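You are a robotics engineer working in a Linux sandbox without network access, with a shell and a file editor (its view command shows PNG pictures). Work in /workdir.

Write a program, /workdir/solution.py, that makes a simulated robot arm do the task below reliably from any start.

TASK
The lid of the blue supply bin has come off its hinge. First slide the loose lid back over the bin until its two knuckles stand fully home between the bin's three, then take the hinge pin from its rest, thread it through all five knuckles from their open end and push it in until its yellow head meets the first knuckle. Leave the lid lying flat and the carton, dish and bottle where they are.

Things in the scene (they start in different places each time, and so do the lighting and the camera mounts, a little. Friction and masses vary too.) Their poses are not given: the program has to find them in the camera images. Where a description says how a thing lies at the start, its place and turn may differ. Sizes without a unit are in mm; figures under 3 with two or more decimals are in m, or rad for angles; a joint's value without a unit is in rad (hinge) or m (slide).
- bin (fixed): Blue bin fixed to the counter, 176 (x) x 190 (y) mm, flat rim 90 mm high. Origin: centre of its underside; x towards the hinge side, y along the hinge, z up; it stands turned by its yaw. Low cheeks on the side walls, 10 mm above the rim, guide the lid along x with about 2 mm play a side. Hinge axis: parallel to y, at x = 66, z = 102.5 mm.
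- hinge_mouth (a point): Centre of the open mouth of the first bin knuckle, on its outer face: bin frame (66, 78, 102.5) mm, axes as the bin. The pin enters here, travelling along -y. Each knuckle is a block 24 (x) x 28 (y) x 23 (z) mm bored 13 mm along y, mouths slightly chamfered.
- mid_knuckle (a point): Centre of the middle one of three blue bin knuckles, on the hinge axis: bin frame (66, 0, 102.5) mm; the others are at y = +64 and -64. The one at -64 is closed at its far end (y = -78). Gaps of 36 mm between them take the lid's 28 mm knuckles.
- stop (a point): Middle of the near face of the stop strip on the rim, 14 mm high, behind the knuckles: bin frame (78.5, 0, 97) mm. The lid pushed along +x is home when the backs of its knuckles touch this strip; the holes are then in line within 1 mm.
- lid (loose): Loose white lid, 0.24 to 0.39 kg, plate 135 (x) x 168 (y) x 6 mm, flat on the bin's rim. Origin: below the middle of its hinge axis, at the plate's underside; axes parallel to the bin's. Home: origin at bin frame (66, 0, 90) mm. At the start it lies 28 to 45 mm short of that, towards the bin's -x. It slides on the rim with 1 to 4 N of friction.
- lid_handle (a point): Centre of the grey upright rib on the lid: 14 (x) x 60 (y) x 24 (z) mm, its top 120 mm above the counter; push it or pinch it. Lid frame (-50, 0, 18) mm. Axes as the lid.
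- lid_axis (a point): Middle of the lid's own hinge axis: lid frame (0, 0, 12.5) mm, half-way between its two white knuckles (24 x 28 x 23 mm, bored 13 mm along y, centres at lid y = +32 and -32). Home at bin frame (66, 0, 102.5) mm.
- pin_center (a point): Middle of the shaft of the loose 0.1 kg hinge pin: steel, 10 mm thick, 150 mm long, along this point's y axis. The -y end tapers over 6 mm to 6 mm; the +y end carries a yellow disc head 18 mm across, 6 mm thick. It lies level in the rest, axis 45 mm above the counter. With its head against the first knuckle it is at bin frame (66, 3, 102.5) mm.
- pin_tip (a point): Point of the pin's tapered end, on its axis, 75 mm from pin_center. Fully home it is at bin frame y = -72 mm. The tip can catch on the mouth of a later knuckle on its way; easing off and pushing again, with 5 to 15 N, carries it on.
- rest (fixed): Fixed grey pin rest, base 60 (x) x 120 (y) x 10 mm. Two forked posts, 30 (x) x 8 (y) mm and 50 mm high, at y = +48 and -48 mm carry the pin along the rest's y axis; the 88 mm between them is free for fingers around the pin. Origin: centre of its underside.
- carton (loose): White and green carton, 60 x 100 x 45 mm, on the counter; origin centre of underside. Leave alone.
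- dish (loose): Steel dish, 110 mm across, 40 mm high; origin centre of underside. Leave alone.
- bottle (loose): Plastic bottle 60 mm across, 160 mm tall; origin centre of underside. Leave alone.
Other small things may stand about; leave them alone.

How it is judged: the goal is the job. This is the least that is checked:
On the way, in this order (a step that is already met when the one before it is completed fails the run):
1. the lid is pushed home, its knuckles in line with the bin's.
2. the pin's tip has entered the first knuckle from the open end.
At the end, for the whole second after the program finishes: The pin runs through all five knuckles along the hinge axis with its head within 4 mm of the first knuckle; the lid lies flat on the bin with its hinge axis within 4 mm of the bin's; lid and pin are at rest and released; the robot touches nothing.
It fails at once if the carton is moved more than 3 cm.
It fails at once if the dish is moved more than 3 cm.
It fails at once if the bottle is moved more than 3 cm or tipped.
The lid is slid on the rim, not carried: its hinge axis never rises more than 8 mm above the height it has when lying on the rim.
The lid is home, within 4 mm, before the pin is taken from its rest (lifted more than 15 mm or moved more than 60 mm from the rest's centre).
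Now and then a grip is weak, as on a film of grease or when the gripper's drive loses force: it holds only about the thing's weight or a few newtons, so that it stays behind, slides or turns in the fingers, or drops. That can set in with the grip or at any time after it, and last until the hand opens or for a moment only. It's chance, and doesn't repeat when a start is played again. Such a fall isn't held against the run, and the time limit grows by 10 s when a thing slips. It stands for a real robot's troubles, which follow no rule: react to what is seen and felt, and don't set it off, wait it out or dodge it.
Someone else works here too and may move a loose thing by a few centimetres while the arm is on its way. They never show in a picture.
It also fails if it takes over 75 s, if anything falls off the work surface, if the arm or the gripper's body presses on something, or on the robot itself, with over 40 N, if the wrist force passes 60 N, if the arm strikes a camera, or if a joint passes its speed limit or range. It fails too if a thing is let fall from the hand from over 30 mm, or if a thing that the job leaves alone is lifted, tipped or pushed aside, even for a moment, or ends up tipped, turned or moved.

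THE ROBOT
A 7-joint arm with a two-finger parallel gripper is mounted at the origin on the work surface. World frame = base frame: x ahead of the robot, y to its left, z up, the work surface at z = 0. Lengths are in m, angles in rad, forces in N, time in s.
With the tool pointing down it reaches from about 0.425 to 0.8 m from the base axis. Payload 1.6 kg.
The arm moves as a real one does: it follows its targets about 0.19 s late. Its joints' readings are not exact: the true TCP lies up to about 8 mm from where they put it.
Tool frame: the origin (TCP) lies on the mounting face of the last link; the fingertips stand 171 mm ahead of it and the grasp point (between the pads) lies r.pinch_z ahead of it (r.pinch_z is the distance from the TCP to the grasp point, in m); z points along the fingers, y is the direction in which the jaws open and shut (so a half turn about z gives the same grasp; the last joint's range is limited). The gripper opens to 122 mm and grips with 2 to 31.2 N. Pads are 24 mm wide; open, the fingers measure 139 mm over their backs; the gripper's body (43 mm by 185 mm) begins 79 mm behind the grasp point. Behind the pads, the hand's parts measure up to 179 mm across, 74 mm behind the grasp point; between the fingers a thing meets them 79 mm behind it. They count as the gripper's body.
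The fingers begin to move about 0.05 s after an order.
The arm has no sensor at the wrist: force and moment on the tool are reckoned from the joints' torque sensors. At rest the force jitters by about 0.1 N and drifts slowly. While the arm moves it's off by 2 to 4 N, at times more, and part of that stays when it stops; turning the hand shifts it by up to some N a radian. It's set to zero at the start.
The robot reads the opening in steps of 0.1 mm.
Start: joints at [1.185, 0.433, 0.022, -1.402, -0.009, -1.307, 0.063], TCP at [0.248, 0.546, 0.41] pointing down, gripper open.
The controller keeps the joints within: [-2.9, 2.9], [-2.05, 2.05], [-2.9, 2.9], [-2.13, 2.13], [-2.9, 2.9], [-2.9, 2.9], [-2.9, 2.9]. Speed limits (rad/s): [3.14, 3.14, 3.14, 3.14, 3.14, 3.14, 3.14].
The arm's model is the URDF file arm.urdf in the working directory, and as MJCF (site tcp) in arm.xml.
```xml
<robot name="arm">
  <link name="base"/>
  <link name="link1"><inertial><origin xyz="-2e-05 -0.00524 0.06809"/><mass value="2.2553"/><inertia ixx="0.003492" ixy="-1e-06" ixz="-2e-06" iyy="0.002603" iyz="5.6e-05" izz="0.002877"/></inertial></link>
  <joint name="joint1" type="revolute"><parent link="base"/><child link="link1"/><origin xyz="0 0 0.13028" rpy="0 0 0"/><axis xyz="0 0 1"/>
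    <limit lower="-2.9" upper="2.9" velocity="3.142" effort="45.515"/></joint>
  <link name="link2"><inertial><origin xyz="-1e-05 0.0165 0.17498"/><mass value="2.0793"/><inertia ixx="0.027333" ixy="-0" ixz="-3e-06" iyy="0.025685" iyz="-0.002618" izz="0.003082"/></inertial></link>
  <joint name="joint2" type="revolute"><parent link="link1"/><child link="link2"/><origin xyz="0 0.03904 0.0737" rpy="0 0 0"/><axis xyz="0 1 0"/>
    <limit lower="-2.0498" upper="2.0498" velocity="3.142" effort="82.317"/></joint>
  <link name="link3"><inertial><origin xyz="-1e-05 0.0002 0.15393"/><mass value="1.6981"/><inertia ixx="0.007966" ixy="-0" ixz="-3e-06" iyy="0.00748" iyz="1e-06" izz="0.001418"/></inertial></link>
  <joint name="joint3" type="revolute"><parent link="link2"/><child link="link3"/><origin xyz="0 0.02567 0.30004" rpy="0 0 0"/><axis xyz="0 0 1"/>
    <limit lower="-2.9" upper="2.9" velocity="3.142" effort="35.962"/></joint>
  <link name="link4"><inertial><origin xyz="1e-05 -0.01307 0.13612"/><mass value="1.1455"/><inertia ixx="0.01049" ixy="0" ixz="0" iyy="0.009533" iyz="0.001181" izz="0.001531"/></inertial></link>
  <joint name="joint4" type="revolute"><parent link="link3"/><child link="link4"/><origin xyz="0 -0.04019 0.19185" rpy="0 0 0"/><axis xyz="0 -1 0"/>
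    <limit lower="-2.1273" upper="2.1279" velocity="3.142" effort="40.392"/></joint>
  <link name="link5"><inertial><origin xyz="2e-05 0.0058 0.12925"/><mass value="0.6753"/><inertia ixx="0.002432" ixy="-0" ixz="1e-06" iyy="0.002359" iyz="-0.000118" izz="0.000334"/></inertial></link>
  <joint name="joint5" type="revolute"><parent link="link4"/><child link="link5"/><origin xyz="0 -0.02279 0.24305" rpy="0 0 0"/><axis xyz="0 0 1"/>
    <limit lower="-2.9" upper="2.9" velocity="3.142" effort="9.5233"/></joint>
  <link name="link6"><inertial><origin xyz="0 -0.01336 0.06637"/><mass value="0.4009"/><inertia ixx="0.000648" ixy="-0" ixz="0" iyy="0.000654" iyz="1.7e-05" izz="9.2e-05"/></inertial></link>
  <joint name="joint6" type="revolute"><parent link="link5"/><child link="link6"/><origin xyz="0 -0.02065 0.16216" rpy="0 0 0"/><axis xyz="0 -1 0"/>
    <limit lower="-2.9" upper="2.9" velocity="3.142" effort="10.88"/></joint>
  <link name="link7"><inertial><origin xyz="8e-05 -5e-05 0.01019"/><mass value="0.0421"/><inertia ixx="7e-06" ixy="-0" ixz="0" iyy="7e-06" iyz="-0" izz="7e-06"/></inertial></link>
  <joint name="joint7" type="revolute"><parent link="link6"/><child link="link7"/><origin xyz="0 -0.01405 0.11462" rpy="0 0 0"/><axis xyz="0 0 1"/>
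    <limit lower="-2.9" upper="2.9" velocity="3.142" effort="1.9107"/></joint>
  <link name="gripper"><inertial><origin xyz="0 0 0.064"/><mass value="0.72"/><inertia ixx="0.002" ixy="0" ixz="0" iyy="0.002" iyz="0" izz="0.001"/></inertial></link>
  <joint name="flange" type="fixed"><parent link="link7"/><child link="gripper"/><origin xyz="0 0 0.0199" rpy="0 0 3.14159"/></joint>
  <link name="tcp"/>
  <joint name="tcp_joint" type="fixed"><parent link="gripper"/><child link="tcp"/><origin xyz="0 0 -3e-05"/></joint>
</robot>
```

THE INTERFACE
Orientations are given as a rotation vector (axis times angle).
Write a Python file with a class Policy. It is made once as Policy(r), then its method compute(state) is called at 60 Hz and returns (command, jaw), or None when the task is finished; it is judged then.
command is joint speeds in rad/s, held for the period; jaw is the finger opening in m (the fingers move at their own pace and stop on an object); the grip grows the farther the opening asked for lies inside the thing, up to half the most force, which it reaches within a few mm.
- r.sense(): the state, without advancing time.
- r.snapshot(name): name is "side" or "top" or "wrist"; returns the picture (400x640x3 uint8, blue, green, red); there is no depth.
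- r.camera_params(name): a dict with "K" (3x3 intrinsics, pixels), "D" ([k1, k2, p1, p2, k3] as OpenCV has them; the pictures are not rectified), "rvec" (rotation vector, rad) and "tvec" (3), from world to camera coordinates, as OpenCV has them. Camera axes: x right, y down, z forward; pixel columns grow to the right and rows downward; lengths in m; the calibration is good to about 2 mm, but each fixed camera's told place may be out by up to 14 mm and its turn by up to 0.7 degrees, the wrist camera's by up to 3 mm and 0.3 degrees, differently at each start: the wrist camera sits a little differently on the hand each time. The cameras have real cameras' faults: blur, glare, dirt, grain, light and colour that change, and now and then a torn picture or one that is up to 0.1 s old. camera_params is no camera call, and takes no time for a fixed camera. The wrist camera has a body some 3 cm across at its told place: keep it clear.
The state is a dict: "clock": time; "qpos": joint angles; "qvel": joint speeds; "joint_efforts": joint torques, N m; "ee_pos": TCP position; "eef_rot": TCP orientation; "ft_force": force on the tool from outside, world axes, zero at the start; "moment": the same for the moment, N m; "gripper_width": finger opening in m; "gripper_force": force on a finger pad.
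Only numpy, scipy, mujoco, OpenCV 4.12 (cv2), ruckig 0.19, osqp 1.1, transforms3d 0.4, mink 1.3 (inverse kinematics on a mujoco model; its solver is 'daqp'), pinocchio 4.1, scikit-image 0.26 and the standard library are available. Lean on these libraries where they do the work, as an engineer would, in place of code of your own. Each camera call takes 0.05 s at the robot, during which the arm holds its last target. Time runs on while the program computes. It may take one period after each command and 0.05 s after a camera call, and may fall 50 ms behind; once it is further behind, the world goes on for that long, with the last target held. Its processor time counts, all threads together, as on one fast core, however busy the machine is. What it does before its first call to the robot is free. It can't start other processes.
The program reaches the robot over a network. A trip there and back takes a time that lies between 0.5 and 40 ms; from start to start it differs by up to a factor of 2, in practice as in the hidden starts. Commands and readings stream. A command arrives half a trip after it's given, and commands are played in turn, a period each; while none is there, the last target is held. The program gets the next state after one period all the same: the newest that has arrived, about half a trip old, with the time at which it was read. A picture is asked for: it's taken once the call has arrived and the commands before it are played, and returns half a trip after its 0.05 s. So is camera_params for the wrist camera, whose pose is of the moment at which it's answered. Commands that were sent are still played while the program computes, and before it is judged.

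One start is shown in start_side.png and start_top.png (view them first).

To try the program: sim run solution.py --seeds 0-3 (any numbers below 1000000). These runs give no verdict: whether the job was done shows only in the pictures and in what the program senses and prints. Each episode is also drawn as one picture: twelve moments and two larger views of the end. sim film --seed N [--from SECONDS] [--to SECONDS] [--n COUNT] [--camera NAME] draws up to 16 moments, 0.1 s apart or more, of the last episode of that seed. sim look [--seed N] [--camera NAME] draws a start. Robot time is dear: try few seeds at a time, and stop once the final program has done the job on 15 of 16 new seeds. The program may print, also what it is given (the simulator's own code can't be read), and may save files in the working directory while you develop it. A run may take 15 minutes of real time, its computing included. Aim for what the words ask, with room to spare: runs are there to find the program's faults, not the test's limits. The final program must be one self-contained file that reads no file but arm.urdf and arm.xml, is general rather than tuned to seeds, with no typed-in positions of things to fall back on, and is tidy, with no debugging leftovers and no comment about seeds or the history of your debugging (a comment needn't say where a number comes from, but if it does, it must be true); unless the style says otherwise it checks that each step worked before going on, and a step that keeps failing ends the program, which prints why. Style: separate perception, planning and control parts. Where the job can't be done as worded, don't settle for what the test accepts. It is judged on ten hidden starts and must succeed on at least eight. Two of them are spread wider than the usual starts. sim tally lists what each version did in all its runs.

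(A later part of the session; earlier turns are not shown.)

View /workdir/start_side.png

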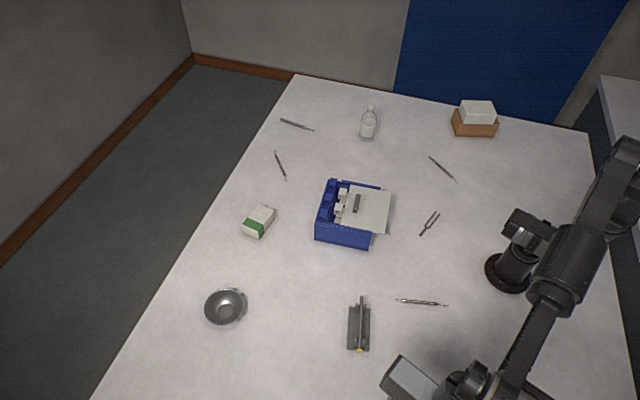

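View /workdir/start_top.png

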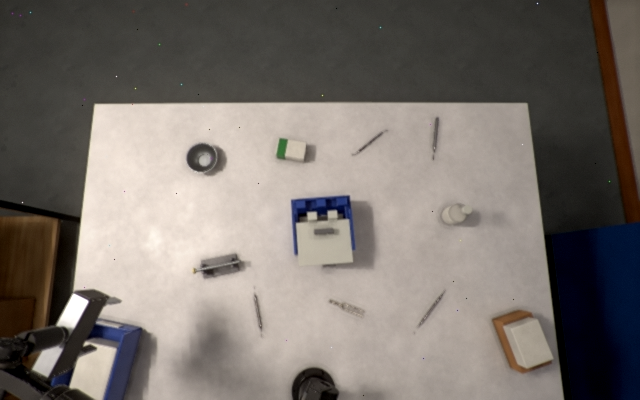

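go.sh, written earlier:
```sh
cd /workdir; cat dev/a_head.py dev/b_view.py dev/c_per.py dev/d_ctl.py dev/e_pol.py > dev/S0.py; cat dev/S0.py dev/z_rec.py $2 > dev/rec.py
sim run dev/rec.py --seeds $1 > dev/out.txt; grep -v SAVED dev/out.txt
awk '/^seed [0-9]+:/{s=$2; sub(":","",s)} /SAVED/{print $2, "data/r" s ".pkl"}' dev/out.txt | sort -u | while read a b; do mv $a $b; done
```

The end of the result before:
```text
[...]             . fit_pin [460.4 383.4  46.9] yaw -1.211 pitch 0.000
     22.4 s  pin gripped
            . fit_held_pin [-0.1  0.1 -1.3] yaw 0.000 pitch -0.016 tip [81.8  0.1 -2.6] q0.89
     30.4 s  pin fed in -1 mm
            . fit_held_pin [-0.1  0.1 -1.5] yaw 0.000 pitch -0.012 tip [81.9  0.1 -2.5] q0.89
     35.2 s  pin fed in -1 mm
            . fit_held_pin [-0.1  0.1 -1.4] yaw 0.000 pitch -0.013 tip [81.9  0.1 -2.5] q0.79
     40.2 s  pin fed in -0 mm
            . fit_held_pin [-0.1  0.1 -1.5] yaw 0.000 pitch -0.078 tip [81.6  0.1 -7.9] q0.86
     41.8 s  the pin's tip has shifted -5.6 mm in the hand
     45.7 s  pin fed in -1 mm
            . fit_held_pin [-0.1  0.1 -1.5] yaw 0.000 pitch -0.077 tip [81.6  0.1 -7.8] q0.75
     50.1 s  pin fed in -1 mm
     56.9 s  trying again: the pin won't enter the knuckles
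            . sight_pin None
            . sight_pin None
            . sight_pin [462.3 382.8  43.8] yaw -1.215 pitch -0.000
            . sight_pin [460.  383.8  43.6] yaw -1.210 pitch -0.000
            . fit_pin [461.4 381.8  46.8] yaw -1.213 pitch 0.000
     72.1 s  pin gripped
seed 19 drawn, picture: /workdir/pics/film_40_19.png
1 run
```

```bash
cd /workdir; python3 - <<'E'
import sys; sys.path.insert(0,'dev'); from sub import *
f='dev/c_per.py'
cut(f,"def fit_held_pin","def heads_by_hinge",'''def fit_pad_plane(view, hand, held):
    """Where the camera sees the plane between the pads, from a pin whose height and slope there are known."""
    def pose(x):
        return hand @ frame(0, x[0], 0, x[1]) @ held
    groups = shaft_edges(view, pose, PAD_HALF_WIDTH + 4 * MM - held.pos[0])
    x, support = refine(groups, np.zeros(2), [MM, 0.015], [3, 2, 2])
    plausible = min(support) > 0.5 and abs(x[0]) < MM and abs(x[1]) < 0.012
    return frame(0, x[0], 0, x[1]) if plausible else frame(0, 0, 0)


def fit_held_pin(view, pads, expected):
    """Pose of the pin in the pads' frame, in whose plane it can slide and turn, and the share of its edges matched."""
    def in_pads(x):
        return frame(expected.pos[0], 0, x[0], 0, x[1])
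    groups = shaft_edges(view, lambda x: pads @ in_pads(x), PAD_HALF_WIDTH + 4 * MM - expected.pos[0])
    prior = np.array([expected.pos[2], expected.pitch])
    grid = np.arange(-12, 12.1) * MM, np.arange(-0.105, 0.11, 0.015)
    fits = [scan(groups, prior + [0, turn], *grid) for turn in np.arange(-4, 5) * 0.2]
    x, _ = max(fits, key=lambda fit: fit[1] * (1 - 0.3 * abs(fit[0][1] - prior[1])))
    x, support = refine(groups, x, [0.02, 0.2], [3, 2, 2])
    return in_pads(x), np.mean(support)


''')
f='dev/e_pol.py'
sub(f,('''        self.say("pin gripped")
''','''        if self.pin is self.rest:
            self.pads = fit_pad_plane(self.picture("wrist"), arm.hand, self.held)
        self.say("pin gripped")
'''),("        self.bin = None  ","        self.pads = frame(0, 0, 0)  # the plane between the pads, in the hand's frame\n        self.bin = None  "),
('''fit_held_pin(self.picture("wrist"), self.arm.hand, self.held)''','''fit_held_pin(self.picture("wrist"), self.arm.hand @ self.pads, self.held)'''),
('''        tips = [pin([TIP_X, 0, 0]) for pin in (seen, self.held)]
        if abs(tips[0][2] - tips[1][2]) > 2.5 * MM:
            self.say(f"the pin's tip has shifted {(tips[0][2] - tips[1][2]) / MM:.1f} mm in the hand")
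            self.held = seen
        else:
            self.held = frame(*(tips[0] - tips[1]) * [0, 1, 0.5]) @ self.held
''','''        shift = (seen([TIP_X, 0, 0]) - self.held([TIP_X, 0, 0]))[2]
        if abs(shift) > 2.5 * MM:
            self.say(f"the pin's tip has shifted {shift / MM:.1f} mm in the hand")
            self.held = seen
        else:
            self.held = frame(0, 0, shift / 3) @ self.held
'''),("[(0, 0), (0, 3), (0, -3), (3, 0), (-3, 0)]","[(0, 0), (0, -4), (0, 4), (4, 0), (-4, 0)]"),
('''                    self.say(f"trying again: {setback}")
''','''                    self.say(f"trying again: {setback}")
                    self.lost_at = self.arm.hand.pos
'''),("self.sight_from_above(self.arm.pose)) if self.pin else None","self.sight_from_above(self.lost_at)) if self.pin else None"),
("        self.steps = self.run()","        self.lost_at = None     # where the hand was at the last setback\n        self.steps = self.run()"),
("under the hand if it was just lost","where it was just lost"))
E
cat >> dev/z_rec.py <<'E'
_spy('fit_pad_plane', lambda o: 'y %.2f yaw %.1f' % (o.pos[1]*1e3, o.yaw*1e3))
E
sed -i "s/^_spy('sight_pin', _fp); //" dev/z_rec.py
bash dev/go.sh 19 dev/inj3.py; bash dev/go.sh 20-25
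```

```text
seed 19: ran (49.48 s, 0.3 s of it while the program computed)
  peaks (forces smoothed over 0.04 s; joint_speed as a share of its limit): {'wrist_N': 10.2, 'joint_speed': 0.37}
  printed:
     12.5 s  lid pushed: it is 0.0 mm short of home
            . fit_pin [460.4 383.3  46.9] yaw -1.211 pitch 0.000
            . fit_pad_plane y -0.04 yaw 0.9
     22.5 s  pin gripped
            . fit_held_pin [-0.1  0.  -0.7] yaw 0.000 pitch -0.019 tip [81.8  0.  -2.3] q0.79
     31.2 s  pin fed in -1 mm
            . fit_held_pin [-0.1  0.  -0.5] yaw 0.000 pitch -0.024 tip [81.8  0.  -2.5] q0.79
     37.9 s  pin fed in 60 mm
            . fit_head_on_hinge [-0.6 87.2 -6.1]
            . fit_head_on_hinge [ 0.6  0.8 -1.5]
     48.2 s  pin pushed: its head is 0.8 mm from the knuckle
     48.2 s  done: the lid is home and the pin is seated
seed 19 drawn, picture: /workdir/pics/film_41_19.png
1 run
seed 20: ran (41.83 s, 0.39 s of it while the program computed)
  peaks (forces smoothed over 0.04 s; joint_speed as a share of its limit): {'wrist_N': 9.8, 'joint_speed': 0.25}
  printed:
     12.8 s  lid pushed: it is 0.0 mm short of home
            . fit_pin [572.  175.8  46.8] yaw -1.710 pitch -0.000
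            . fit_pad_plane y 0.02 yaw -0.9
     21.9 s  pin gripped
            . fit_held_pin [ 0.5  0.  -0.1] yaw 0.000 pitch -0.026 tip [82.4  0.  -2.2] q0.89
     30.4 s  pin fed in 66 mm
            . fit_head_on_hinge [-0.5 84.2 -5.8]
            . fit_head_on_hinge [ 0.9  0.1 -1.5]
     40.5 s  pin pushed: its head is 0.1 mm from the knuckle
     40.5 s  done: the lid is home and the pin is seated
seed 21: ran (43.21 s, 0.34 s of it while the program computed)
  peaks (forces smoothed over 0.04 s; joint_speed as a share of its limit): {'wrist_N': 9.06, 'joint_speed': 0.26}
  printed:
     12.1 s  lid pushed: it is 0.0 mm short of home
            . fit_pin [451.  309.3  47.6] yaw -1.514 pitch 0.000
            . fit_pad_plane y -0.13 yaw -0.2
     22.1 s  pin gripped
            . fit_held_pin [ 0.   0.  -1.4] yaw 0.000 pitch -0.002 tip [82.   0.  -1.6] q1.00
     31.6 s  pin fed in 65 mm
            . fit_head_on_hinge [ 0.6 86.9 -6.1]
            . fit_head_on_hinge [ 0.6 -0.1 -1.5]
     41.9 s  pin pushed: its head is -0.1 mm from the knuckle
     41.9 s  done: the lid is home and the pin is seated
seed 22: ran (42.48 s, 0.33 s of it while the program computed)
  peaks (forces smoothed over 0.04 s; joint_speed as a share of its limit): {'wrist_N': 10.06, 'joint_speed': 0.24}
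  printed:
     13.0 s  lid pushed: it is 0.0 mm short of home
            . fit_pin [486.  152.9  45.7] yaw -1.773 pitch 0.000
            . fit_pad_plane y 0.10 yaw 1.4
     22.0 s  pin gripped
            . fit_held_pin [-0.1  0.  -0.7] yaw 0.000 pitch -0.003 tip [81.9  0.  -1. ] q1.00
     31.0 s  pin fed in 67 mm
            . fit_head_on_hinge [ 0.3 82.3 -5.6]
            . fit_head_on_hinge [ 0.1  0.2 -1.5]
     41.2 s  pin pushed: its head is 0.2 mm from the knuckle
     41.2 s  done: the lid is home and the pin is seated
seed 23: ran (42.92 s, 0.38 s of it while the program computed)
  peaks (forces smoothed over 0.04 s; joint_speed as a share of its limit): {'wrist_N': 9.64, 'joint_speed': 0.29}
  printed:
     12.5 s  lid pushed: it is 0.0 mm short of home
            . fit_pin [566.4 248.1  46.8] yaw -1.601 pitch 0.000
            . fit_pad_plane y 0.27 yaw -3.7
     22.1 s  pin gripped
            . fit_held_pin [-0.   0.  -2.6] yaw 0.000 pitch 0.020 tip [81.9  0.  -0.9] q1.00
     31.5 s  pin fed in 68 mm
            . fit_head_on_hinge [ 0.3 82.6 -5.6]
            . fit_head_on_hinge [ 0.4  0.2 -1.5]
     41.6 s  pin pushed: its head is 0.2 mm from the knuckle
     41.6 s  done: the lid is home and the pin is seated
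seed 24: ran (41.22 s, 0.19 s of it while the program computed)
  peaks (forces smoothed over 0.04 s; joint_speed as a share of its limit): {'wrist_N': 9.92, 'joint_speed': 0.3}
  printed:
     11.8 s  lid pushed: it is 0.0 mm short of home
            . fit_pin [441.5 199.1  47.3] yaw -1.470 pitch -0.000
            . fit_pad_plane y -0.08 yaw -1.0
     21.1 s  pin gripped
            . fit_held_pin [-0.   0.  -1.5] yaw 0.000 pitch 0.005 tip [82.   0.  -1.1] q1.00
     29.7 s  pin fed in 65 mm
            . fit_head_on_hinge [ 0.3 86.4 -6.1]
            . fit_head_on_hinge [ 0.9 -0.1 -1.5]
     39.9 s  pin pushed: its head is -0.1 mm from the knuckle
     39.9 s  done: the lid is home and the pin is seated
seed 25: ran (45.23 s, 0.38 s of it while the program computed)
  peaks (forces smoothed over 0.04 s; joint_speed as a share of its limit): {'wrist_N': 8.86, 'joint_speed': 0.29}
  printed:
     13.6 s  lid pushed: it is 0.0 mm short of home
            . fit_pin [390.  256.2  46.9] yaw -1.544 pitch 0.000
            . fit_pad_plane y 0.03 yaw 0.5
     23.8 s  pin gripped
            . fit_held_pin [-0.   0.  -1.5] yaw 0.000 pitch -0.005 tip [82.   0.  -1.9] q1.00
     33.7 s  pin fed in 64 mm
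            . fit_head_on_hinge [-0.1 88.  -6.2]
            . fit_head_on_hinge [ 1.1  0.  -1.5]
     43.9 s  pin pushed: its head is 0.0 mm from the knuckle
     43.9 s  done: the lid is home and the pin is seated
seed 20 drawn, picture: /workdir/pics/film_47_20.png
seed 21 drawn, picture: /workdir/pics/film_47_21.png
seed 22 drawn, picture: /workdir/pics/film_47_22.png
seed 23 drawn, picture: /workdir/pics/film_47_23.png
seed 24 drawn, picture: /workdir/pics/film_47_24.png
seed 25 drawn, picture: /workdir/pics/film_47_25.png
6 run
```

```bash
cd /workdir; cat > dev/t6.py <<'E'
import sys; sys.path.insert(0,'dev')
import S0 as S; from S0 import *; from util import *; from plot import plot
m=mujoco.MjModel.from_xml_path('arm.xml'); d=mujoco.MjData(m)
class R:
    pinch_z=.1597
    def __init__(s): s.q=np.array([1.185,.433,.022,-1.402,-.009,-1.307,.063])
    def sense(s):
        d.qpos[:]=s.q; mujoco.mj_kinematics(m,d)
        return dict(qpos=s.q.copy(),ee_pos=d.site_xpos[0].copy(),eef_rot=Rotation.from_matrix(d.site_xmat[0].reshape(3,3)).as_rotvec(),ft_force=np.zeros(3),gripper_width=.1)
def go(r,a,p,sp=.4):
    vm=0;em=0
    for g in (a.move(p,sp),a.hold(.3)):
        for v,_ in g: r.q+=v*DT; a.update(r.sense()); vm=max(vm,abs(v).max()); em=max(em,np.linalg.norm(a.hand.pos-a.pose[:3]))
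    return 'v%.1f e%.1f end %.1f/%.3f'%(vm,em*1e3,np.linalg.norm(a.hand.pos-p[:3])*1e3,np.abs(pose_of(a.hand)-p)[3:].max())
for b,pin in [((.7,-.25,0,.4),(.3,.38,.045,-2.2)),((.45,0,0,-.4),(.3,.38,.045,-2.45)),((.44,.05,0,.4),(.35,.45,.045,-2.6)),((.68,.1,0,-.4),(.4,.13,.045,-2.4)),((.6,0,0,0),(.6,.45,.045,-.5)),((.6,0,0,0),(.5,.2,.008,3.1)),((.6,0,0,0),(.5,.2,.008,-2.9))]:
    r=R(); a=Arm(r); B=frame(*b); P=pose_of(frame(*pin)); h=frame(0,0,0); print(b,pin)
    for n,p in [('look',over_bin(B,.005,-.028,.26)),('rib',behind_rib(B,(-.045,0),.012,.0113)),('l2',over_bin(B,.005,-.028,.215)),('hi',pose_of(frame(*pin[:2],.25,B.yaw-1.57))),('first',shifted(P,.015,.055,.105)),('grasp',P),('up',at_least(P,.15)),('off',at_least(threading(B,h,-.03),.15)),('in',threading(B,h,.06)),('insp',over_bin(B,.066,.2,.19))]:
        o=go(r,a,p)
        if n in('grasp','in') or float(o.split()[1][1:])>1.5: print('   ',n,o,r.q)
P=[]
for s in (10,14,21,25):
    V,L=load(S,s); t=np.linspace(4,41,2200); F=np.array([np.interp(t,L[:,0],L[:,k]) for k in(7,8,9,14)]).T; F[:,:3]-=F[0,:3]; F[:,3]=np.minimum(F[:,3],8); P.append(('seed %d F, pad'%s,F))
plot(t,P)
E
python3 dev/t6.py
```

View /workdir/dev/v.png

```text
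(0.7, -0.25, 0, 0.4) (0.3, 0.38, 0.045, -2.2)
    grasp v0.5 e0.0 end 0.0/0.000 [ 1.28  0.56 -0.42 -1.89  0.32 -0.76  2.88]
    in v0.3 e0.0 end 0.0/0.000 [-0.12  0.81 -0.03 -1.13  0.03 -1.2   1.02]
(0.45, 0, 0, -0.4) (0.3, 0.38, 0.045, -2.45)
    grasp v0.5 e0.0 end 0.0/0.000 [ 0.85  0.44  0.16 -2.   -0.1  -0.71 -2.77]
    in v0.5 e0.0 end 0.0/0.000 [ 0.28  0.51 -0.14 -1.7   0.09 -0.93  2.08]
(0.44, 0.05, 0, 0.4) (0.35, 0.45, 0.045, -2.6)
    grasp v0.4 e0.0 end 0.0/0.000 [ 0.9   0.57  0.09 -1.75 -0.07 -0.82 -2.66]
    in v0.5 e0.0 end 0.0/0.000 [ 0.52  0.41 -0.14 -1.88  0.07 -0.87  1.52]
(0.68, 0.1, 0, -0.4) (0.4, 0.13, 0.045, -2.4)
    grasp v1.0 e0.1 end 0.0/0.000 [ 0.5   0.39 -0.13 -2.11  0.08 -0.65  2.71]
    in v1.2 e0.0 end 0.0/0.000 [ 0.25  0.95  0.02 -0.84 -0.01 -1.34  2.23]
    insp v2.2 e3.4 end 0.8/0.001 [ 0.25  1.15  0.92 -0.17 -0.87 -1.88  2.36]
(0.6, 0, 0, 0) (0.6, 0.45, 0.045, -0.5)
    grasp v0.9 e0.0 end 0.0/0.000 [ 0.67  0.89  0.03 -1.13 -0.02 -1.13  1.2 ]
    in v0.3 e0.0 end 0.0/0.000 [ 0.23  0.7  -0.06 -1.35  0.04 -1.09  1.74]
(0.6, 0, 0, 0) (0.5, 0.2, 0.008, 3.1)
    grasp v0.5 e0.0 end 0.0/0.000 [ 0.37  0.58  0.09 -1.86 -0.08 -0.7  -2.59]
    in v0.3 e0.0 end 0.0/0.000 [ 0.27  0.71 -0.12 -1.34  0.09 -1.1   1.71]
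(0.6, 0, 0, 0) (0.5, 0.2, 0.008, -2.9)
    grasp v0.5 e0.0 end 0.0/0.000 [ 0.3   0.57  0.19 -1.88 -0.16 -0.7  -2.8 ]
    in v0.3 e0.0 end 0.0/0.000 [ 0.27  0.71 -0.12 -1.34  0.09 -1.1   1.71]
```

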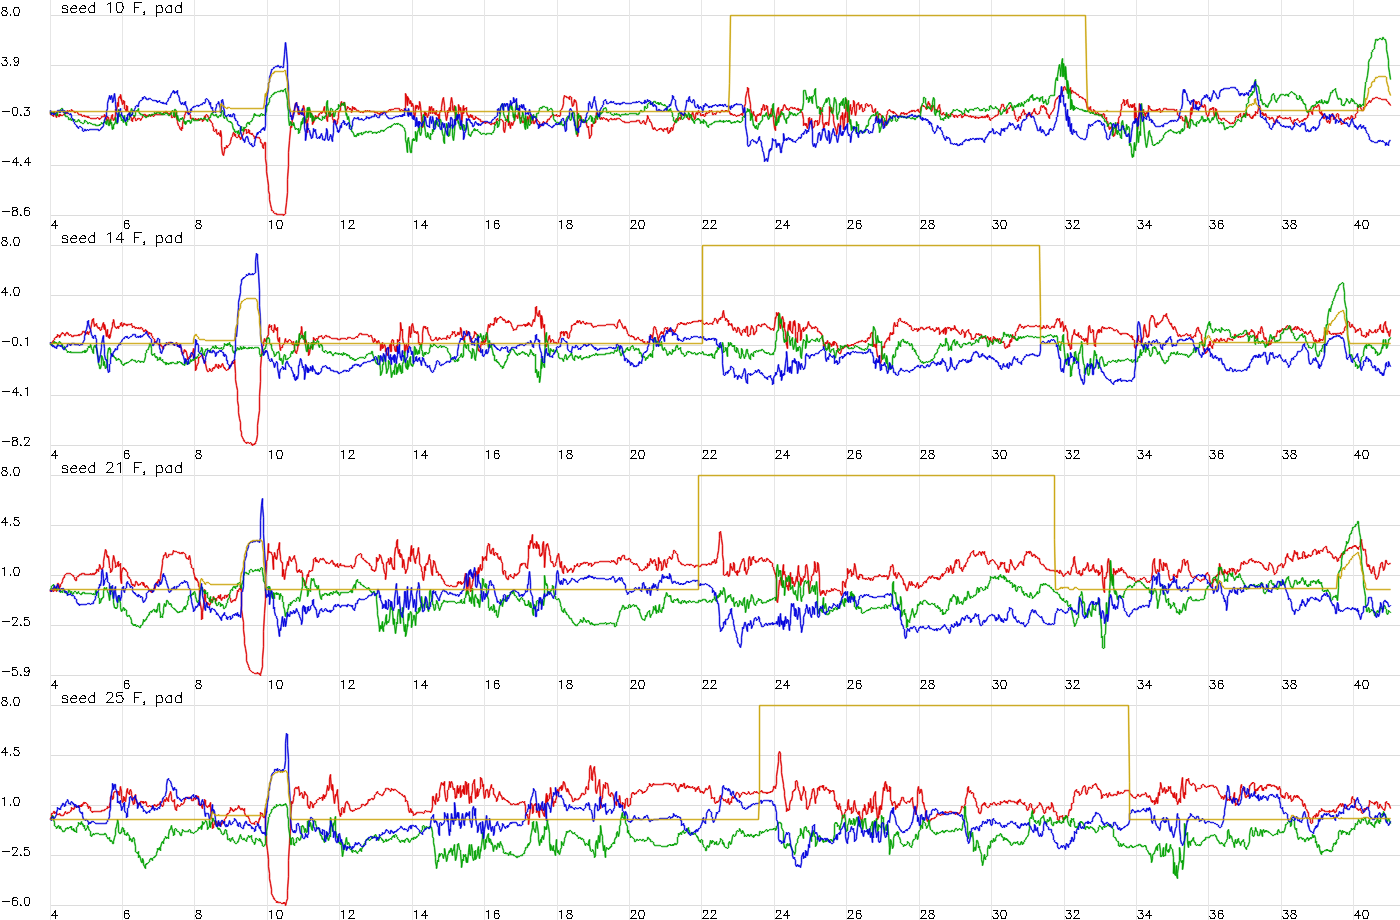

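```bash
cd /workdir; python3 - <<'E'
import sys; sys.path.insert(0,'dev'); from sub import *
sub('dev/d_ctl.py',('''        length = max(np.linalg.norm(change[:3])''','''        if abs(start[3] + wrap(change[3]) - np.arctan2(target[1], target[0])) < np.pi + 0.2:
            change[3] = wrap(change[3])  # the shorter turn; the elbow makes up what the last joint lacks
        length = max(np.linalg.norm(change[:3])'''))
f='dev/e_pol.py'
sub(f,('''            for _ in range(4):
                arrived = yield from arm.move(goal, 0.03, max_force=10, abort=lambda: arm.empty)
''','''            for max_force in (10, 12, 15, 15):
                arrived = yield from arm.move(goal, 0.03, max_force, abort=lambda: arm.empty)
'''),
('''            pose, support = fit_bin(view, self.bin, [0.03, 0.03, 0.001, 0.015, 0.002, 0.002], 14)
            if support > 0.5:
                self.bin_seen_by[name] = pose
''','''            for _ in range(2):
                pose, support = fit_bin(view, self.bin, [0.03, 0.03, 0.001, 0.015, 0.002, 0.002], 14)
                if support > 0.6:
                    self.bin_seen_by[name] = pose
                    break
                view = self.picture(name)
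'''))
cut(f,"    def push_along",None,'''    def push_along(self, path):
        """Push through the poses of a path that ends past home; ease off and push again at each catch."""
        arm = self.arm
        wiggles = np.array([(0, 1), (1, 1), (-1, 1), (0, -1), (2, 0), (-2, 0), (0, 2)]) * MM
        catches = 0
        for target in path:
            while not (yield from arm.move(target, 0.03, max_force=min(12 + catches, 16))):
                at_home = np.linalg.norm(path[-1][:3] - arm.hand.pos) < 9 * MM
                if at_home or catches == len(wiggles):
                    return
                self.say("the pin has caught: easing off")
                yield from arm.move(shifted(arm.pose, -5 * MM, *wiggles[catches]), 0.03)
                yield from arm.settle()
                catches += 1
''')
cut(f,"        self.pads = frame(0, 0, 0)","        self.steps",'''        self.bin = None             # as the wrist camera places it, which is what the arm goes by
        self.bin_seen_by = {}       # as each fixed camera places it, with that camera's own error
        self.lid = None             # (x, y, yaw) from home; None while it is in doubt
        self.rest = None            # where the pin first lay
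        self.pin = None             # where the pin last lay
        self.held = None            # the pin in the hand's frame
        self.pads = frame(0, 0, 0)  # the plane between the pads, in the hand's frame
        self.grip_roll = 0.0        # how far the hand leant to grip the pin
        self.lost_at = None         # where the hand was at the last setback
''')
sub('dev/c_per.py',("The pin is drawn with facets, which makes it look 2 % thinner.","The pin's surface is faceted, so it is taken to be 2 % thinner than its nominal size."))
sub(f,('''f"pin pushed: its head is {head[1] / MM:.1f} mm from the knuckle"''','''f"pin pushed: its head is {max(head[1], 0) / MM:.1f} mm from the knuckle"'''))
E
cat dev/a_head.py dev/b_view.py dev/c_per.py dev/d_ctl.py dev/e_pol.py > solution.py; wc -l solution.py; awk 'length>120{print FILENAME": "FNR": "length}' solution.py; python3 -m pyflakes solution.py 2>&1 | head; python3 - <<'E'
import re,ast
s=open('/workdir/solution.py').read(); t=ast.parse(s)
for n in ast.walk(t):
    names=[n.name] if isinstance(n,(ast.FunctionDef,ast.ClassDef)) else [a.id for a in ast.walk(n) if isinstance(a,ast.Name) and a.id.isupper()] if isinstance(n,ast.Assign) else []
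    for k in names:
        if len(re.findall(r'\b'+k+r'\b',s))<2: print('unused',k)
E
sed -n '/- planning/,$p' solution.py
```

```text
1175 solution.py
solution.py: 426: 123
unused __call__
unused __matmul__
unused compute
# ------------------------------------------------------------------------------------ planning

ALONG_HINGE = -np.pi / 2
TRAVEL_Z = 0.15


def pose_of(hand):
    """The hand pose of a hand frame, its yaw taken in the turn that the last joint can reach."""
    bearing = np.arctan2(hand.pos[1], hand.pos[0])
    return np.array([*hand.pos, bearing + wrap(hand.yaw - bearing), hand.pitch, hand.roll])


def over_bin(bin_pose, x, y, z):
    """Hand at a place in the bin's frame, turned as it is for threading."""
    return pose_of(bin_pose @ frame(x, y, z, ALONG_HINGE))


def shifted(pose, forward=0.0, left=0.0, up=0.0):
    """A hand pose moved along the level axes of its own heading."""
    return np.array([*frame(*pose[:4])([forward, left, up]), *pose[3:]])


def at_least(pose, z):
    return shifted(pose, up=max(z - pose[2], 0))


def behind_rib(bin_pose, lid, clearance, tip_drop):
    """Shut fingers a clearance behind the middle of the lid's rib, their tips 7 mm above the plate."""
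    x = LID_HOME[0] + lid[0] + RIB[:, 0].min() - FINGER_THICKNESS - clearance
    return over_bin(bin_pose, x, lid[1], RIM_Z + 13 * MM + tip_drop)


def inside(points, corners, margin):
    return np.all((points > corners.min(axis=0) - margin) & (points < corners.max(axis=0) + margin), axis=1).any()


def grasps(pin, bin_pose, rest):
    """(hand frame, jaw opening) for grips that keep clear of the bin and the rest's posts.

    Upright grips near the centre of mass come first; beside the bin the hand has to lean away from it.
    """
    def probes(xs, ys, zs):
        return np.array(list(itertools.product(xs, ys, zs))) * MM

    def is_clear(hand, opening):
        half = (opening / 2 + FINGER_THICKNESS) / MM
        fingers = hand(probes(np.linspace(-12, 12, 5), np.linspace(-half, half, 9), (-11, 20, 50, 70)))
        body = hand(probes((-22, 0, 22), np.linspace(-93, 93, 31), (77, 90)))
        in_bin, in_rest = bin_pose.inverse()(np.r_[body, fingers]), rest.inverse()(fingers)
        return not (any(inside(in_bin, part, 2 * MM) for part in BIN_BOXES)
                    or any(inside(in_rest, post, 3 * MM) for post in REST_POSTS))
    pitch = 0.0 if abs(pin.pitch) < 0.09 else pin.pitch
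    options = {}
    for roll, station, opening in itertools.product((0, 0.12, -0.12, 0.24, -0.24, 0.36, -0.36),
                                                    (0, -15, 12, -30, -42), (28 * MM, 18 * MM)):
        hand = frame(*pin([station * MM, 0, 0]) + MM * UP, pin.yaw, pitch, roll)
        if station not in options and (roll == 0 or opening < 20 * MM) and is_clear(hand, opening):
            options[station] = hand, opening
    return list(options.values())


def threading(bin_pose, held, depth, aim=(0.0, 0.0)):
    """Hand pose that puts the held pin on the hinge axis with its tip at a depth past the mouth."""
    pin = bin_pose @ frame(*(MOUTH + [aim[0], TIP_X - depth, aim[1]]), ALONG_HINGE)
    return pose_of(pin @ held.inverse())


def threading_depth(held):
    """How deep the tip can go before the fingers near the knuckle and the lid's corner."""
    return TIP_X + held.pos[0] - PAD_HALF_WIDTH - 6 * MM - abs(held.pitch) * 40 * MM


def seating_path(bin_pose, head, tip_drop):
    """Poses of the shut fingers that push the head home, from just behind it to a little past home.

    A pin that sticks far out hangs down in the bore's play, and wedges if the fingers keep its head
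    low as it levels out. So they rise early, and pass over the rim with their tips clear of it.
    """
    def behind_head(x, gap, height):
        return over_bin(bin_pose, *(MOUTH + [x, gap + HEAD_THICKNESS + PAD_HALF_WIDTH, height + tip_drop]))
    gap = max(head[1], 0)
    low = min(head[2], -5 * MM) - 4 * MM if gap > 0.04 else -6 * MM
    return [behind_head(head[0], gap + 8 * MM, low), behind_head(0, 0.7 * gap, -4 * MM),
            behind_head(0, -6 * MM, -3 * MM)]


# ------------------------------------------------------------------------------------- control

TURN_DRIFT = 10.0   # N by which the force reading may shift per radian that the hand turns


class Arm:
    """Moves the hand. Its moves are generators that give one (joint speeds, jaw) command per period."""

    def __init__(self, robot):
        model = mujoco.MjModel.from_xml_path("arm.xml")
        self.joints = mink.Configuration(model)
        self.reach = mink.FrameTask("tcp", "site", position_cost=1.0, orientation_cost=0.3)
        self.elbow = mink.PostureTask(model, cost=np.array([0, 0, 1e-2, 0, 0, 0, 0]) + 1e-5, gain=0.03)
        self.elbow.set_target(np.zeros(model.nq))
        self.limits = [mink.ConfigurationLimit(model, min_distance_from_limits=0.02),
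                       mink.VelocityLimit(model, {model.joint(i).name: 2.2 for i in range(model.njnt)})]
        self.tool_to_hand = Frame(np.diag([1.0, -1.0, -1.0]), np.array([0, 0, robot.pinch_z]))
        self.tip_drop = FINGERTIP_Z - robot.pinch_z
        self.forces, self.places = deque(maxlen=4), deque(maxlen=7)
        self.update(robot.sense())
        self.joints.update(self.state["qpos"])
        self.pose, self.jaw = pose_of(self.hand), JAW_OPEN

    def update(self, state):
        self.state = state
        self.tool = Frame(Rotation.from_rotvec(state["eef_rot"]).as_matrix(), np.array(state["ee_pos"]))
        self.hand = self.tool @ self.tool_to_hand
        self.forces.append(state["ft_force"])
        self.places.append(self.hand([[0, 0, 0], [0.1, 0, 0]]))

    @property
    def force(self):
        return np.mean(self.forces, axis=0)

    @property
    def width(self):
        return self.state["gripper_width"]

    @property
    def empty(self):
        return self.width < 6 * MM

    @property
    def firm(self):
        return self.state["gripper_force"] > 10 and abs(self.width - 2 * PIN_RADIUS) < 2 * MM

    def command(self):
        tool = frame(*self.pose) @ self.tool_to_hand.inverse()
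        self.reach.set_target(mink.SE3.from_rotation_and_translation(mink.SO3.from_matrix(tool.rot), tool.pos))
        speeds = mink.solve_ik(self.joints, [self.reach, self.elbow], DT, "daqp", damping=1e-4, limits=self.limits)
        self.joints.integrate_inplace(speeds, DT)
        return speeds, self.jaw

    def hold(self, seconds):
        for _ in range(round(seconds / DT)):
            yield self.command()

    def settle(self):
        """Wait until the hand stands still."""
        yield from self.hold(0.25)
        for _ in range(round(0.8 / DT)):
            if np.abs(self.places[-1] - self.places[0]).max() < 0.3 * MM:
                return
            yield self.command()

    def trim(self):
        """With the hand free, take out what is left between its target and its reading."""
        yield from self.settle()
        if np.linalg.norm(self.hand.pos - self.pose[:3]) > 0.5 * MM:
            self.joints.update(self.state["qpos"])
            yield from self.settle()

    def set_jaw(self, opening):
        """Move the fingers and wait until they stop."""
        self.jaw = opening
        yield from self.hold(0.1)
        for _ in range(20):
            before = self.width
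            yield from self.hold(0.07)
            if abs(self.width - before) < 0.2 * MM:
                return

    def move(self, target, speed=0.4, max_force=None, abort=None):
        """Move in a straight line. True if it arrives, false if resisted by max_force or aborted."""
        start, change = self.pose.copy(), np.asarray(target) - self.pose
        if abs(start[3] + wrap(change[3]) - np.arctan2(target[1], target[0])) < np.pi + 0.2:
            change[3] = wrap(change[3])  # the shorter turn; the elbow makes up what the last joint lacks
        length = max(np.linalg.norm(change[:3]), 0.25 * np.abs(change[3:]).max(), 1e-6)
        request, profile = InputParameter(1), Trajectory(1)
        request.current_position, request.target_position = [0.0], [length]
        request.max_velocity, request.max_acceleration, request.max_jerk = [speed], [0.9], [6.0]
        Ruckig(1).calculate(request, profile)
        tare, direction = self.force, change[:3] / length
        lag = 0.0 if max_force is None else 0.25
        for time in np.arange(DT, profile.duration + lag + DT, DT):
            self.pose = start + change * profile.at_time(min(time, profile.duration))[0][0] / length
            yield self.command()
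            resistance = (tare - self.force) @ direction - TURN_DRIFT * np.abs(self.pose - start)[3:].sum()
            if (max_force and resistance > max_force) or (abort and abort()):
                lead = (self.pose[:3] - self.hand.pos) @ direction
                self.pose = self.pose - change / length * np.clip(lead, 0, length)
                return False
        return True


# ---------------------------------------------------------------------------------------- task

class Policy:
    def __init__(self, robot):
        self.robot = robot
        self.arm = Arm(robot)
        self.cameras = {name: robot.camera_params(name) for name in ("top", "side", "wrist")}
        self.mount = self.arm.tool.inverse() @ camera_frame(self.cameras["wrist"])
        self.bin = None             # as the wrist camera places it, which is what the arm goes by
        self.bin_seen_by = {}       # as each fixed camera places it, with that camera's own error
        self.lid = None             # (x, y, yaw) from home; None while it is in doubt
        self.rest = None            # where the pin first lay
        self.pin = None             # where the pin last lay
        self.held = None            # the pin in the hand's frame
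        self.pads = frame(0, 0, 0)  # the plane between the pads, in the hand's frame
        self.grip_roll = 0.0        # how far the hand leant to grip the pin
        self.lost_at = None         # where the hand was at the last setback
        self.steps = self.run()

    def compute(self, state):
        self.arm.update(state)
        return next(self.steps, None)

    def say(self, text):
        print(f"{self.arm.state['clock']:5.1f} s  {text}")

    def picture(self, name):
        image, params = self.robot.snapshot(name), self.cameras[name]
        if name != "wrist":
            return View(image, params, camera_frame(params))
        self.arm.update(self.robot.sense())
        return View(image, params, self.arm.tool @ self.mount, self.arm.tool, self.arm.width)

    def run(self):
        try:
            yield from self.survey()
            for _ in range(5):
                try:
                    yield from self.close_lid()
                    yield from self.pick_pin()
                    gap = yield from self.thread_pin()
                    yield from self.seat_pin(gap)
                    self.say("done: the lid is home and the pin is seated")
                    return
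                except Setback as setback:
                    self.say(f"trying again: {setback}")
                    self.lost_at = self.arm.hand.pos
                    yield from self.rise(TRAVEL_Z + 0.03)
            raise StepFailed("too many attempts went wrong")
        except StepFailed as failure:
            self.say(f"giving up: {failure}")
            yield from self.rise(TRAVEL_Z)
            yield from self.arm.settle()

    def rise(self, z):
        yield from self.arm.move(at_least(self.arm.pose, z))

    def survey(self):
        """Calibrate the wrist camera on the fingers, then find the bin and the lid."""
        arm = self.arm
        for _ in range(3):
            fixed = {name: self.picture(name) for name in ("top", "side")}
            fingers = [self.picture("wrist")]
            yield from arm.set_jaw(0.03)
            fingers.append(self.picture("wrist"))
            correction, support = calibrate_mount(fingers)
            self.bin = spot_bin(fixed["top"]) or spot_bin(fixed["side"])
            arm.jaw = JAW_OPEN
            if self.bin and support > 0.6:
                break
            yield from arm.set_jaw(JAW_OPEN)
        else:
            raise StepFailed("the fingers can't be made out" if self.bin else "the bin is not to be seen")
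        self.mount = self.mount @ correction
        yield from self.inspect_bin(height=0.26, reach=60)
        for name, view in fixed.items():
            for _ in range(2):
                pose, support = fit_bin(view, self.bin, [0.03, 0.03, 0.001, 0.015, 0.002, 0.002], 14)
                if support > 0.6:
                    self.bin_seen_by[name] = pose
                    break
                view = self.picture(name)

    def inspect_bin(self, height=0.215, reach=10):
        """Measure the bin and the lid from above."""
        self.arm.jaw = JAW_OPEN
        for _ in range(4):
            yield from self.arm.move(over_bin(self.bin, 0.005, -0.028, height))
            yield from self.arm.trim()
            view = self.picture("wrist")
            pose, support = fit_bin(view, self.bin, [0.03, 0.03, 0.01, 0.1, 0.005, 0.005], reach)
            if support > 0.75:
                self.bin = pose
                self.lid, support = fit_lid(view, pose)
                if support > 0.5:
                    return
            elif support > 0.4:
                self.bin = pose
        raise StepFailed("the wrist camera can't make out the bin and its lid")

    def lid_is_home(self):
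        return self.lid[0] - 46 * MM * abs(self.lid[2]) > -1.2 * MM

    def close_lid(self):
        """Push the lid by its rib until it is seen to be home."""
        arm = self.arm
        if self.lid is None:
            yield from self.inspect_bin()
        for _ in range(4):
            if self.lid_is_home():
                return
            start = behind_rib(self.bin, self.lid, 12 * MM, arm.tip_drop)
            arm.jaw = 0.0
            yield from arm.move(shifted(start, up=0.026))
            yield from arm.settle()
            if (yield from arm.move(start, 0.05, max_force=7)):
                yield from arm.move(behind_rib(self.bin, (0, 0), -5 * MM, arm.tip_drop), 0.03, max_force=12)
                yield from arm.move(shifted(arm.pose, left=-15 * MM), 0.06)
            yield from self.rise(TRAVEL_Z)
            yield from self.inspect_bin()
            self.say(f"lid pushed: it is {max(-self.lid[0], 0) / MM:.1f} mm short of home")
        if not self.lid_is_home():
            raise StepFailed("the lid won't go home")

    def sight_from_above(self, place):
        self.arm.jaw = JAW_OPEN
        yield from self.arm.move(pose_of(frame(*place[:2], 0.25, self.bin.yaw + ALONG_HINGE)))
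        yield from self.arm.settle()
        return sight_pin(self.picture("wrist")) or sight_pin(self.picture("wrist"))

    def find_pin(self):
        """Rough pose of the pin: where it was just lost, else where the fixed cameras point."""
        pin = (yield from self.sight_from_above(self.lost_at)) if self.pin else None
        for _ in range(2):
            if pin:
                break
            yield from self.arm.move(over_bin(self.bin, 0.005, -0.028, 0.215))
            yield from self.arm.settle()
            for head in spot_heads(self.picture("top"), self.picture("side"))[:3]:
                pin = yield from self.sight_from_above(head + self.bin.rot @ [0, -0.07, 0])
                if pin:
                    break
        if not pin:
            raise StepFailed("the pin is not to be found")
        return pin

    def measure_pin(self, rough):
        """Measure the pin from two places; the second is just above it, so a late change is noticed."""
        arm = self.arm
        for _ in range(3):
            arm.jaw = 0.0
            yield from self.rise(TRAVEL_Z)
            yield from arm.move(at_least(shifted(pose_of(rough), 0.015, 0.055, 0.1), TRAVEL_Z))
            yield from arm.settle()
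            first = self.picture("wrist")
            rough = sight_pin(first) or rough
            close = shifted(pose_of(rough), -0.005, 0, 0.06)
            arm.jaw = 0.044
            yield from arm.move(at_least(close, 0.14))
            if not (yield from arm.move(close, 0.12, max_force=10)):
                yield from arm.move(shifted(arm.pose, up=0.01))
            yield from arm.trim()
            second = self.picture("wrist")
            pin = fit_pin([first, second], rough, self.bin.pos[2])
            if pin:
                return pin
            rough = sight_pin(second) or rough
        raise Setback("the pin could not be measured")

    def pick_pin(self):
        """Grip the pin near its centre of mass and lift it."""
        arm = self.arm
        self.pin = yield from self.measure_pin((yield from self.find_pin()))
        if "top" in self.bin_seen_by and gaps_show_blue(self.picture("top"), self.bin_seen_by["top"]):
            self.lid = None
            raise Setback("the lid is no longer home")
        self.rest = self.rest or self.pin
        for hand, arm.jaw in grasps(self.pin, self.bin, self.rest):
            above = pose_of(hand @ frame(0, 0, 0.055))
            yield from arm.move(above, 0.1, max_force=10)
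            if not (yield from arm.move(pose_of(hand), 0.05, max_force=6)):
                yield from arm.move(shifted(arm.pose, up=MM))
            yield from arm.settle()
            if arm.hand.inverse()(self.pin.pos)[2] > -arm.tip_drop:
                break
            yield from arm.move(above, 0.1)
        else:
            raise Setback("the fingers can't get at the pin")
        for _ in range(3):
            yield from arm.set_jaw(0.0)
            if arm.firm:
                break
            yield from arm.set_jaw(0.018)
        else:
            raise Setback("the fingers get no firm hold of the pin")
        held = arm.hand.inverse() @ self.pin
        self.held, self.grip_roll = frame(held.pos[0], 0, held.pos[2], 0, held.pitch), hand.roll
        if self.pin is self.rest:
            self.pads = fit_pad_plane(self.picture("wrist"), arm.hand, self.held)
        self.say("pin gripped")
        yield from arm.move(shifted(arm.pose, up=0.015), 0.04, abort=lambda: not arm.firm)
        if not arm.firm:
            yield from self.put_back("the grip has gone weak")
        yield from self.carry(at_least(shifted(arm.pose, up=0.015), TRAVEL_Z), 0.2)

    def carry(self, target, speed=0.3):
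        """Move with the pin in the hand, watching for its loss."""
        arm = self.arm
        arrived = yield from arm.move(target, speed, max_force=12, abort=lambda: arm.empty)
        if arm.empty:
            raise Setback("the pin slipped out of the fingers")
        if not arrived:
            yield from self.put_back("the pin met something on the way")

    def put_back(self, reason):
        """Lay the pin down where it was picked up, to grip it afresh."""
        arm = self.arm
        place = pose_of(self.pin @ frame(0, 0, 0, roll=self.grip_roll) @ self.held.inverse())
        place[4] = np.clip(place[4], -0.5, 0.5)
        if np.linalg.norm((place - arm.pose)[:2]) > 0.01:
            yield from self.rise(TRAVEL_Z + 0.03)
            yield from arm.move(at_least(place, TRAVEL_Z + 0.03), 0.3, abort=lambda: arm.empty)
            yield from arm.settle()
        yield from arm.move(place, 0.06, max_force=8, abort=lambda: arm.empty)
        yield from arm.set_jaw(0.028)
        raise Setback(reason)

    def axial_slip(self):
        """How far the side camera sees the pin ahead of where it is thought to be in the hand; 0 if unsure."""
        if "side" not in self.bin_seen_by:
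            return 0.0
        expected = self.bin.inverse()((self.arm.hand @ self.held)(HEAD_CENTRE)) - MOUTH
        for _ in range(3):
            for head in heads_by_hinge(self.picture("side"), self.bin_seen_by["side"], expected[2]):
                slip = expected[1] - head[1]
                return slip if abs(slip) > 10 * MM else 0.0
        return 0.0

    def check_grip(self):
        """Measure how the pin now sits in the fingers; put it back if it has moved too far to thread."""
        if self.arm.empty:
            raise Setback("the pin slipped out of the fingers")
        self.held = frame(self.axial_slip(), 0, 0) @ self.held
        for _ in range(3):
            seen, support = fit_held_pin(self.picture("wrist"), self.arm.hand @ self.pads, self.held)
            if support > 0.6:
                break
        else:
            yield from self.put_back("the pin is not seen between the fingers as it should be")
        shift = (seen([TIP_X, 0, 0]) - self.held([TIP_X, 0, 0]))[2]
        if abs(shift) > 2.5 * MM:
            self.say(f"the pin's tip has shifted {shift / MM:.1f} mm in the hand")
            self.held = seen
        else:
            self.held = frame(0, 0, shift / 3) @ self.held
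        x, _, z = self.held.pos
        if not (-18 * MM < x < 50 * MM and -11 * MM < z < 8 * MM and abs(self.held.pitch) < 0.25):
            yield from self.put_back("the pin has moved too far in the fingers")

    def thread_pin(self):
        """Feed the pin in as far as the fingers allow and let go. Gives the distance it has yet to go."""
        arm = self.arm
        standoff = -0.03
        yield from self.carry(at_least(threading(self.bin, self.held, standoff), TRAVEL_Z))
        for aim in np.array([(0, 0), (0, -4), (0, 4), (4, 0), (-4, 0)]) * MM:
            yield from self.carry(threading(self.bin, self.held, standoff, aim), 0.1)
            yield from arm.settle()
            yield from self.check_grip()
            yield from self.carry(threading(self.bin, self.held, -12 * MM, aim), 0.1)
            yield from arm.trim()
            full_depth = threading_depth(self.held)
            goal = threading(self.bin, self.held, full_depth, aim)
            for max_force in (10, 12, 15, 15):
                arrived = yield from arm.move(goal, 0.03, max_force, abort=lambda: arm.empty)
                depth = MOUTH[1] - self.bin.inverse()((arm.hand @ self.held)([TIP_X, 0, 0]))[1]
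                if arrived or arm.empty or not 10 * MM < depth < full_depth - 8 * MM:
                    break
                yield from arm.move(shifted(arm.pose, -4 * MM), 0.03)
                yield from arm.settle()
            yield from arm.settle()
            depth += 0.0 if arm.empty else self.axial_slip()
            self.say(f"pin fed in {depth / MM:.0f} mm")
            if depth > 35 * MM or arm.empty:
                yield from arm.set_jaw(14 * MM)
                yield from arm.move(shifted(arm.pose, -0.015, up=0.03), 0.1)
                return TIP_X - HEAD_X - depth
        yield from self.carry(threading(self.bin, self.held, standoff), 0.1)
        self.lid = None
        yield from self.put_back("the pin won't enter the knuckles")

    def inspect_hinge(self, gap):
        """Look down on the pin's head, expected a gap short of home. Gives its offset and the picture."""
        self.arm.jaw = 0.0
        for expected in (gap, gap, gap + 0.05):
            yield from self.arm.move(over_bin(self.bin, MOUTH[0], MOUTH[1] + expected + 0.03, 0.19))
            yield from self.arm.settle()
            view = self.picture("wrist")
            head = fit_head_on_hinge(view, self.bin)
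            if head is not None:
                return head, view
        raise Setback("the pin is not in the hinge")

    def seat_pin(self, gap):
        """Push on the head with shut fingers, easing off where the tip catches, until it is seen to be home."""
        arm = self.arm
        head, view = yield from self.inspect_hinge(gap)
        for _ in range(4):
            start, *path = seating_path(self.bin, head, arm.tip_drop)
            yield from arm.move(shifted(start, up=0.025))
            if (yield from arm.move(start, 0.06, max_force=8)):
                yield from self.push_along(path)
            gap = max(self.bin.inverse()(arm.hand.pos)[1] - MOUTH[1] - HEAD_THICKNESS - PAD_HALF_WIDTH, 0)
            yield from arm.move(shifted(arm.pose, -0.014), 0.08)
            yield from self.rise(0.135)
            head, view = yield from self.inspect_hinge(gap)
            self.say(f"pin pushed: its head is {max(head[1], 0) / MM:.1f} mm from the knuckle")
            if head[1] < 1.5 * MM:
                break
        else:
            raise StepFailed("the pin won't go fully home")
        self.lid, _ = fit_lid(view, self.bin)
        if abs(self.lid[0]) > 4 * MM:
            yield from self.inspect_bin()
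            if abs(self.lid[0]) > 4 * MM:
                raise StepFailed("the pin is in, but it has missed the lid's knuckles")

    def push_along(self, path):
        """Push through the poses of a path that ends past home; ease off and push again at each catch."""
        arm = self.arm
        wiggles = np.array([(0, 1), (1, 1), (-1, 1), (0, -1), (2, 0), (-2, 0), (0, 2)]) * MM
        catches = 0
        for target in path:
            while not (yield from arm.move(target, 0.03, max_force=min(12 + catches, 16))):
                at_home = np.linalg.norm(path[-1][:3] - arm.hand.pos) < 9 * MM
                if at_home or catches == len(wiggles):
                    return
                self.say("the pin has caught: easing off")
                yield from arm.move(shifted(arm.pose, -5 * MM, *wiggles[catches]), 0.03)
                yield from arm.settle()
                catches += 1
```

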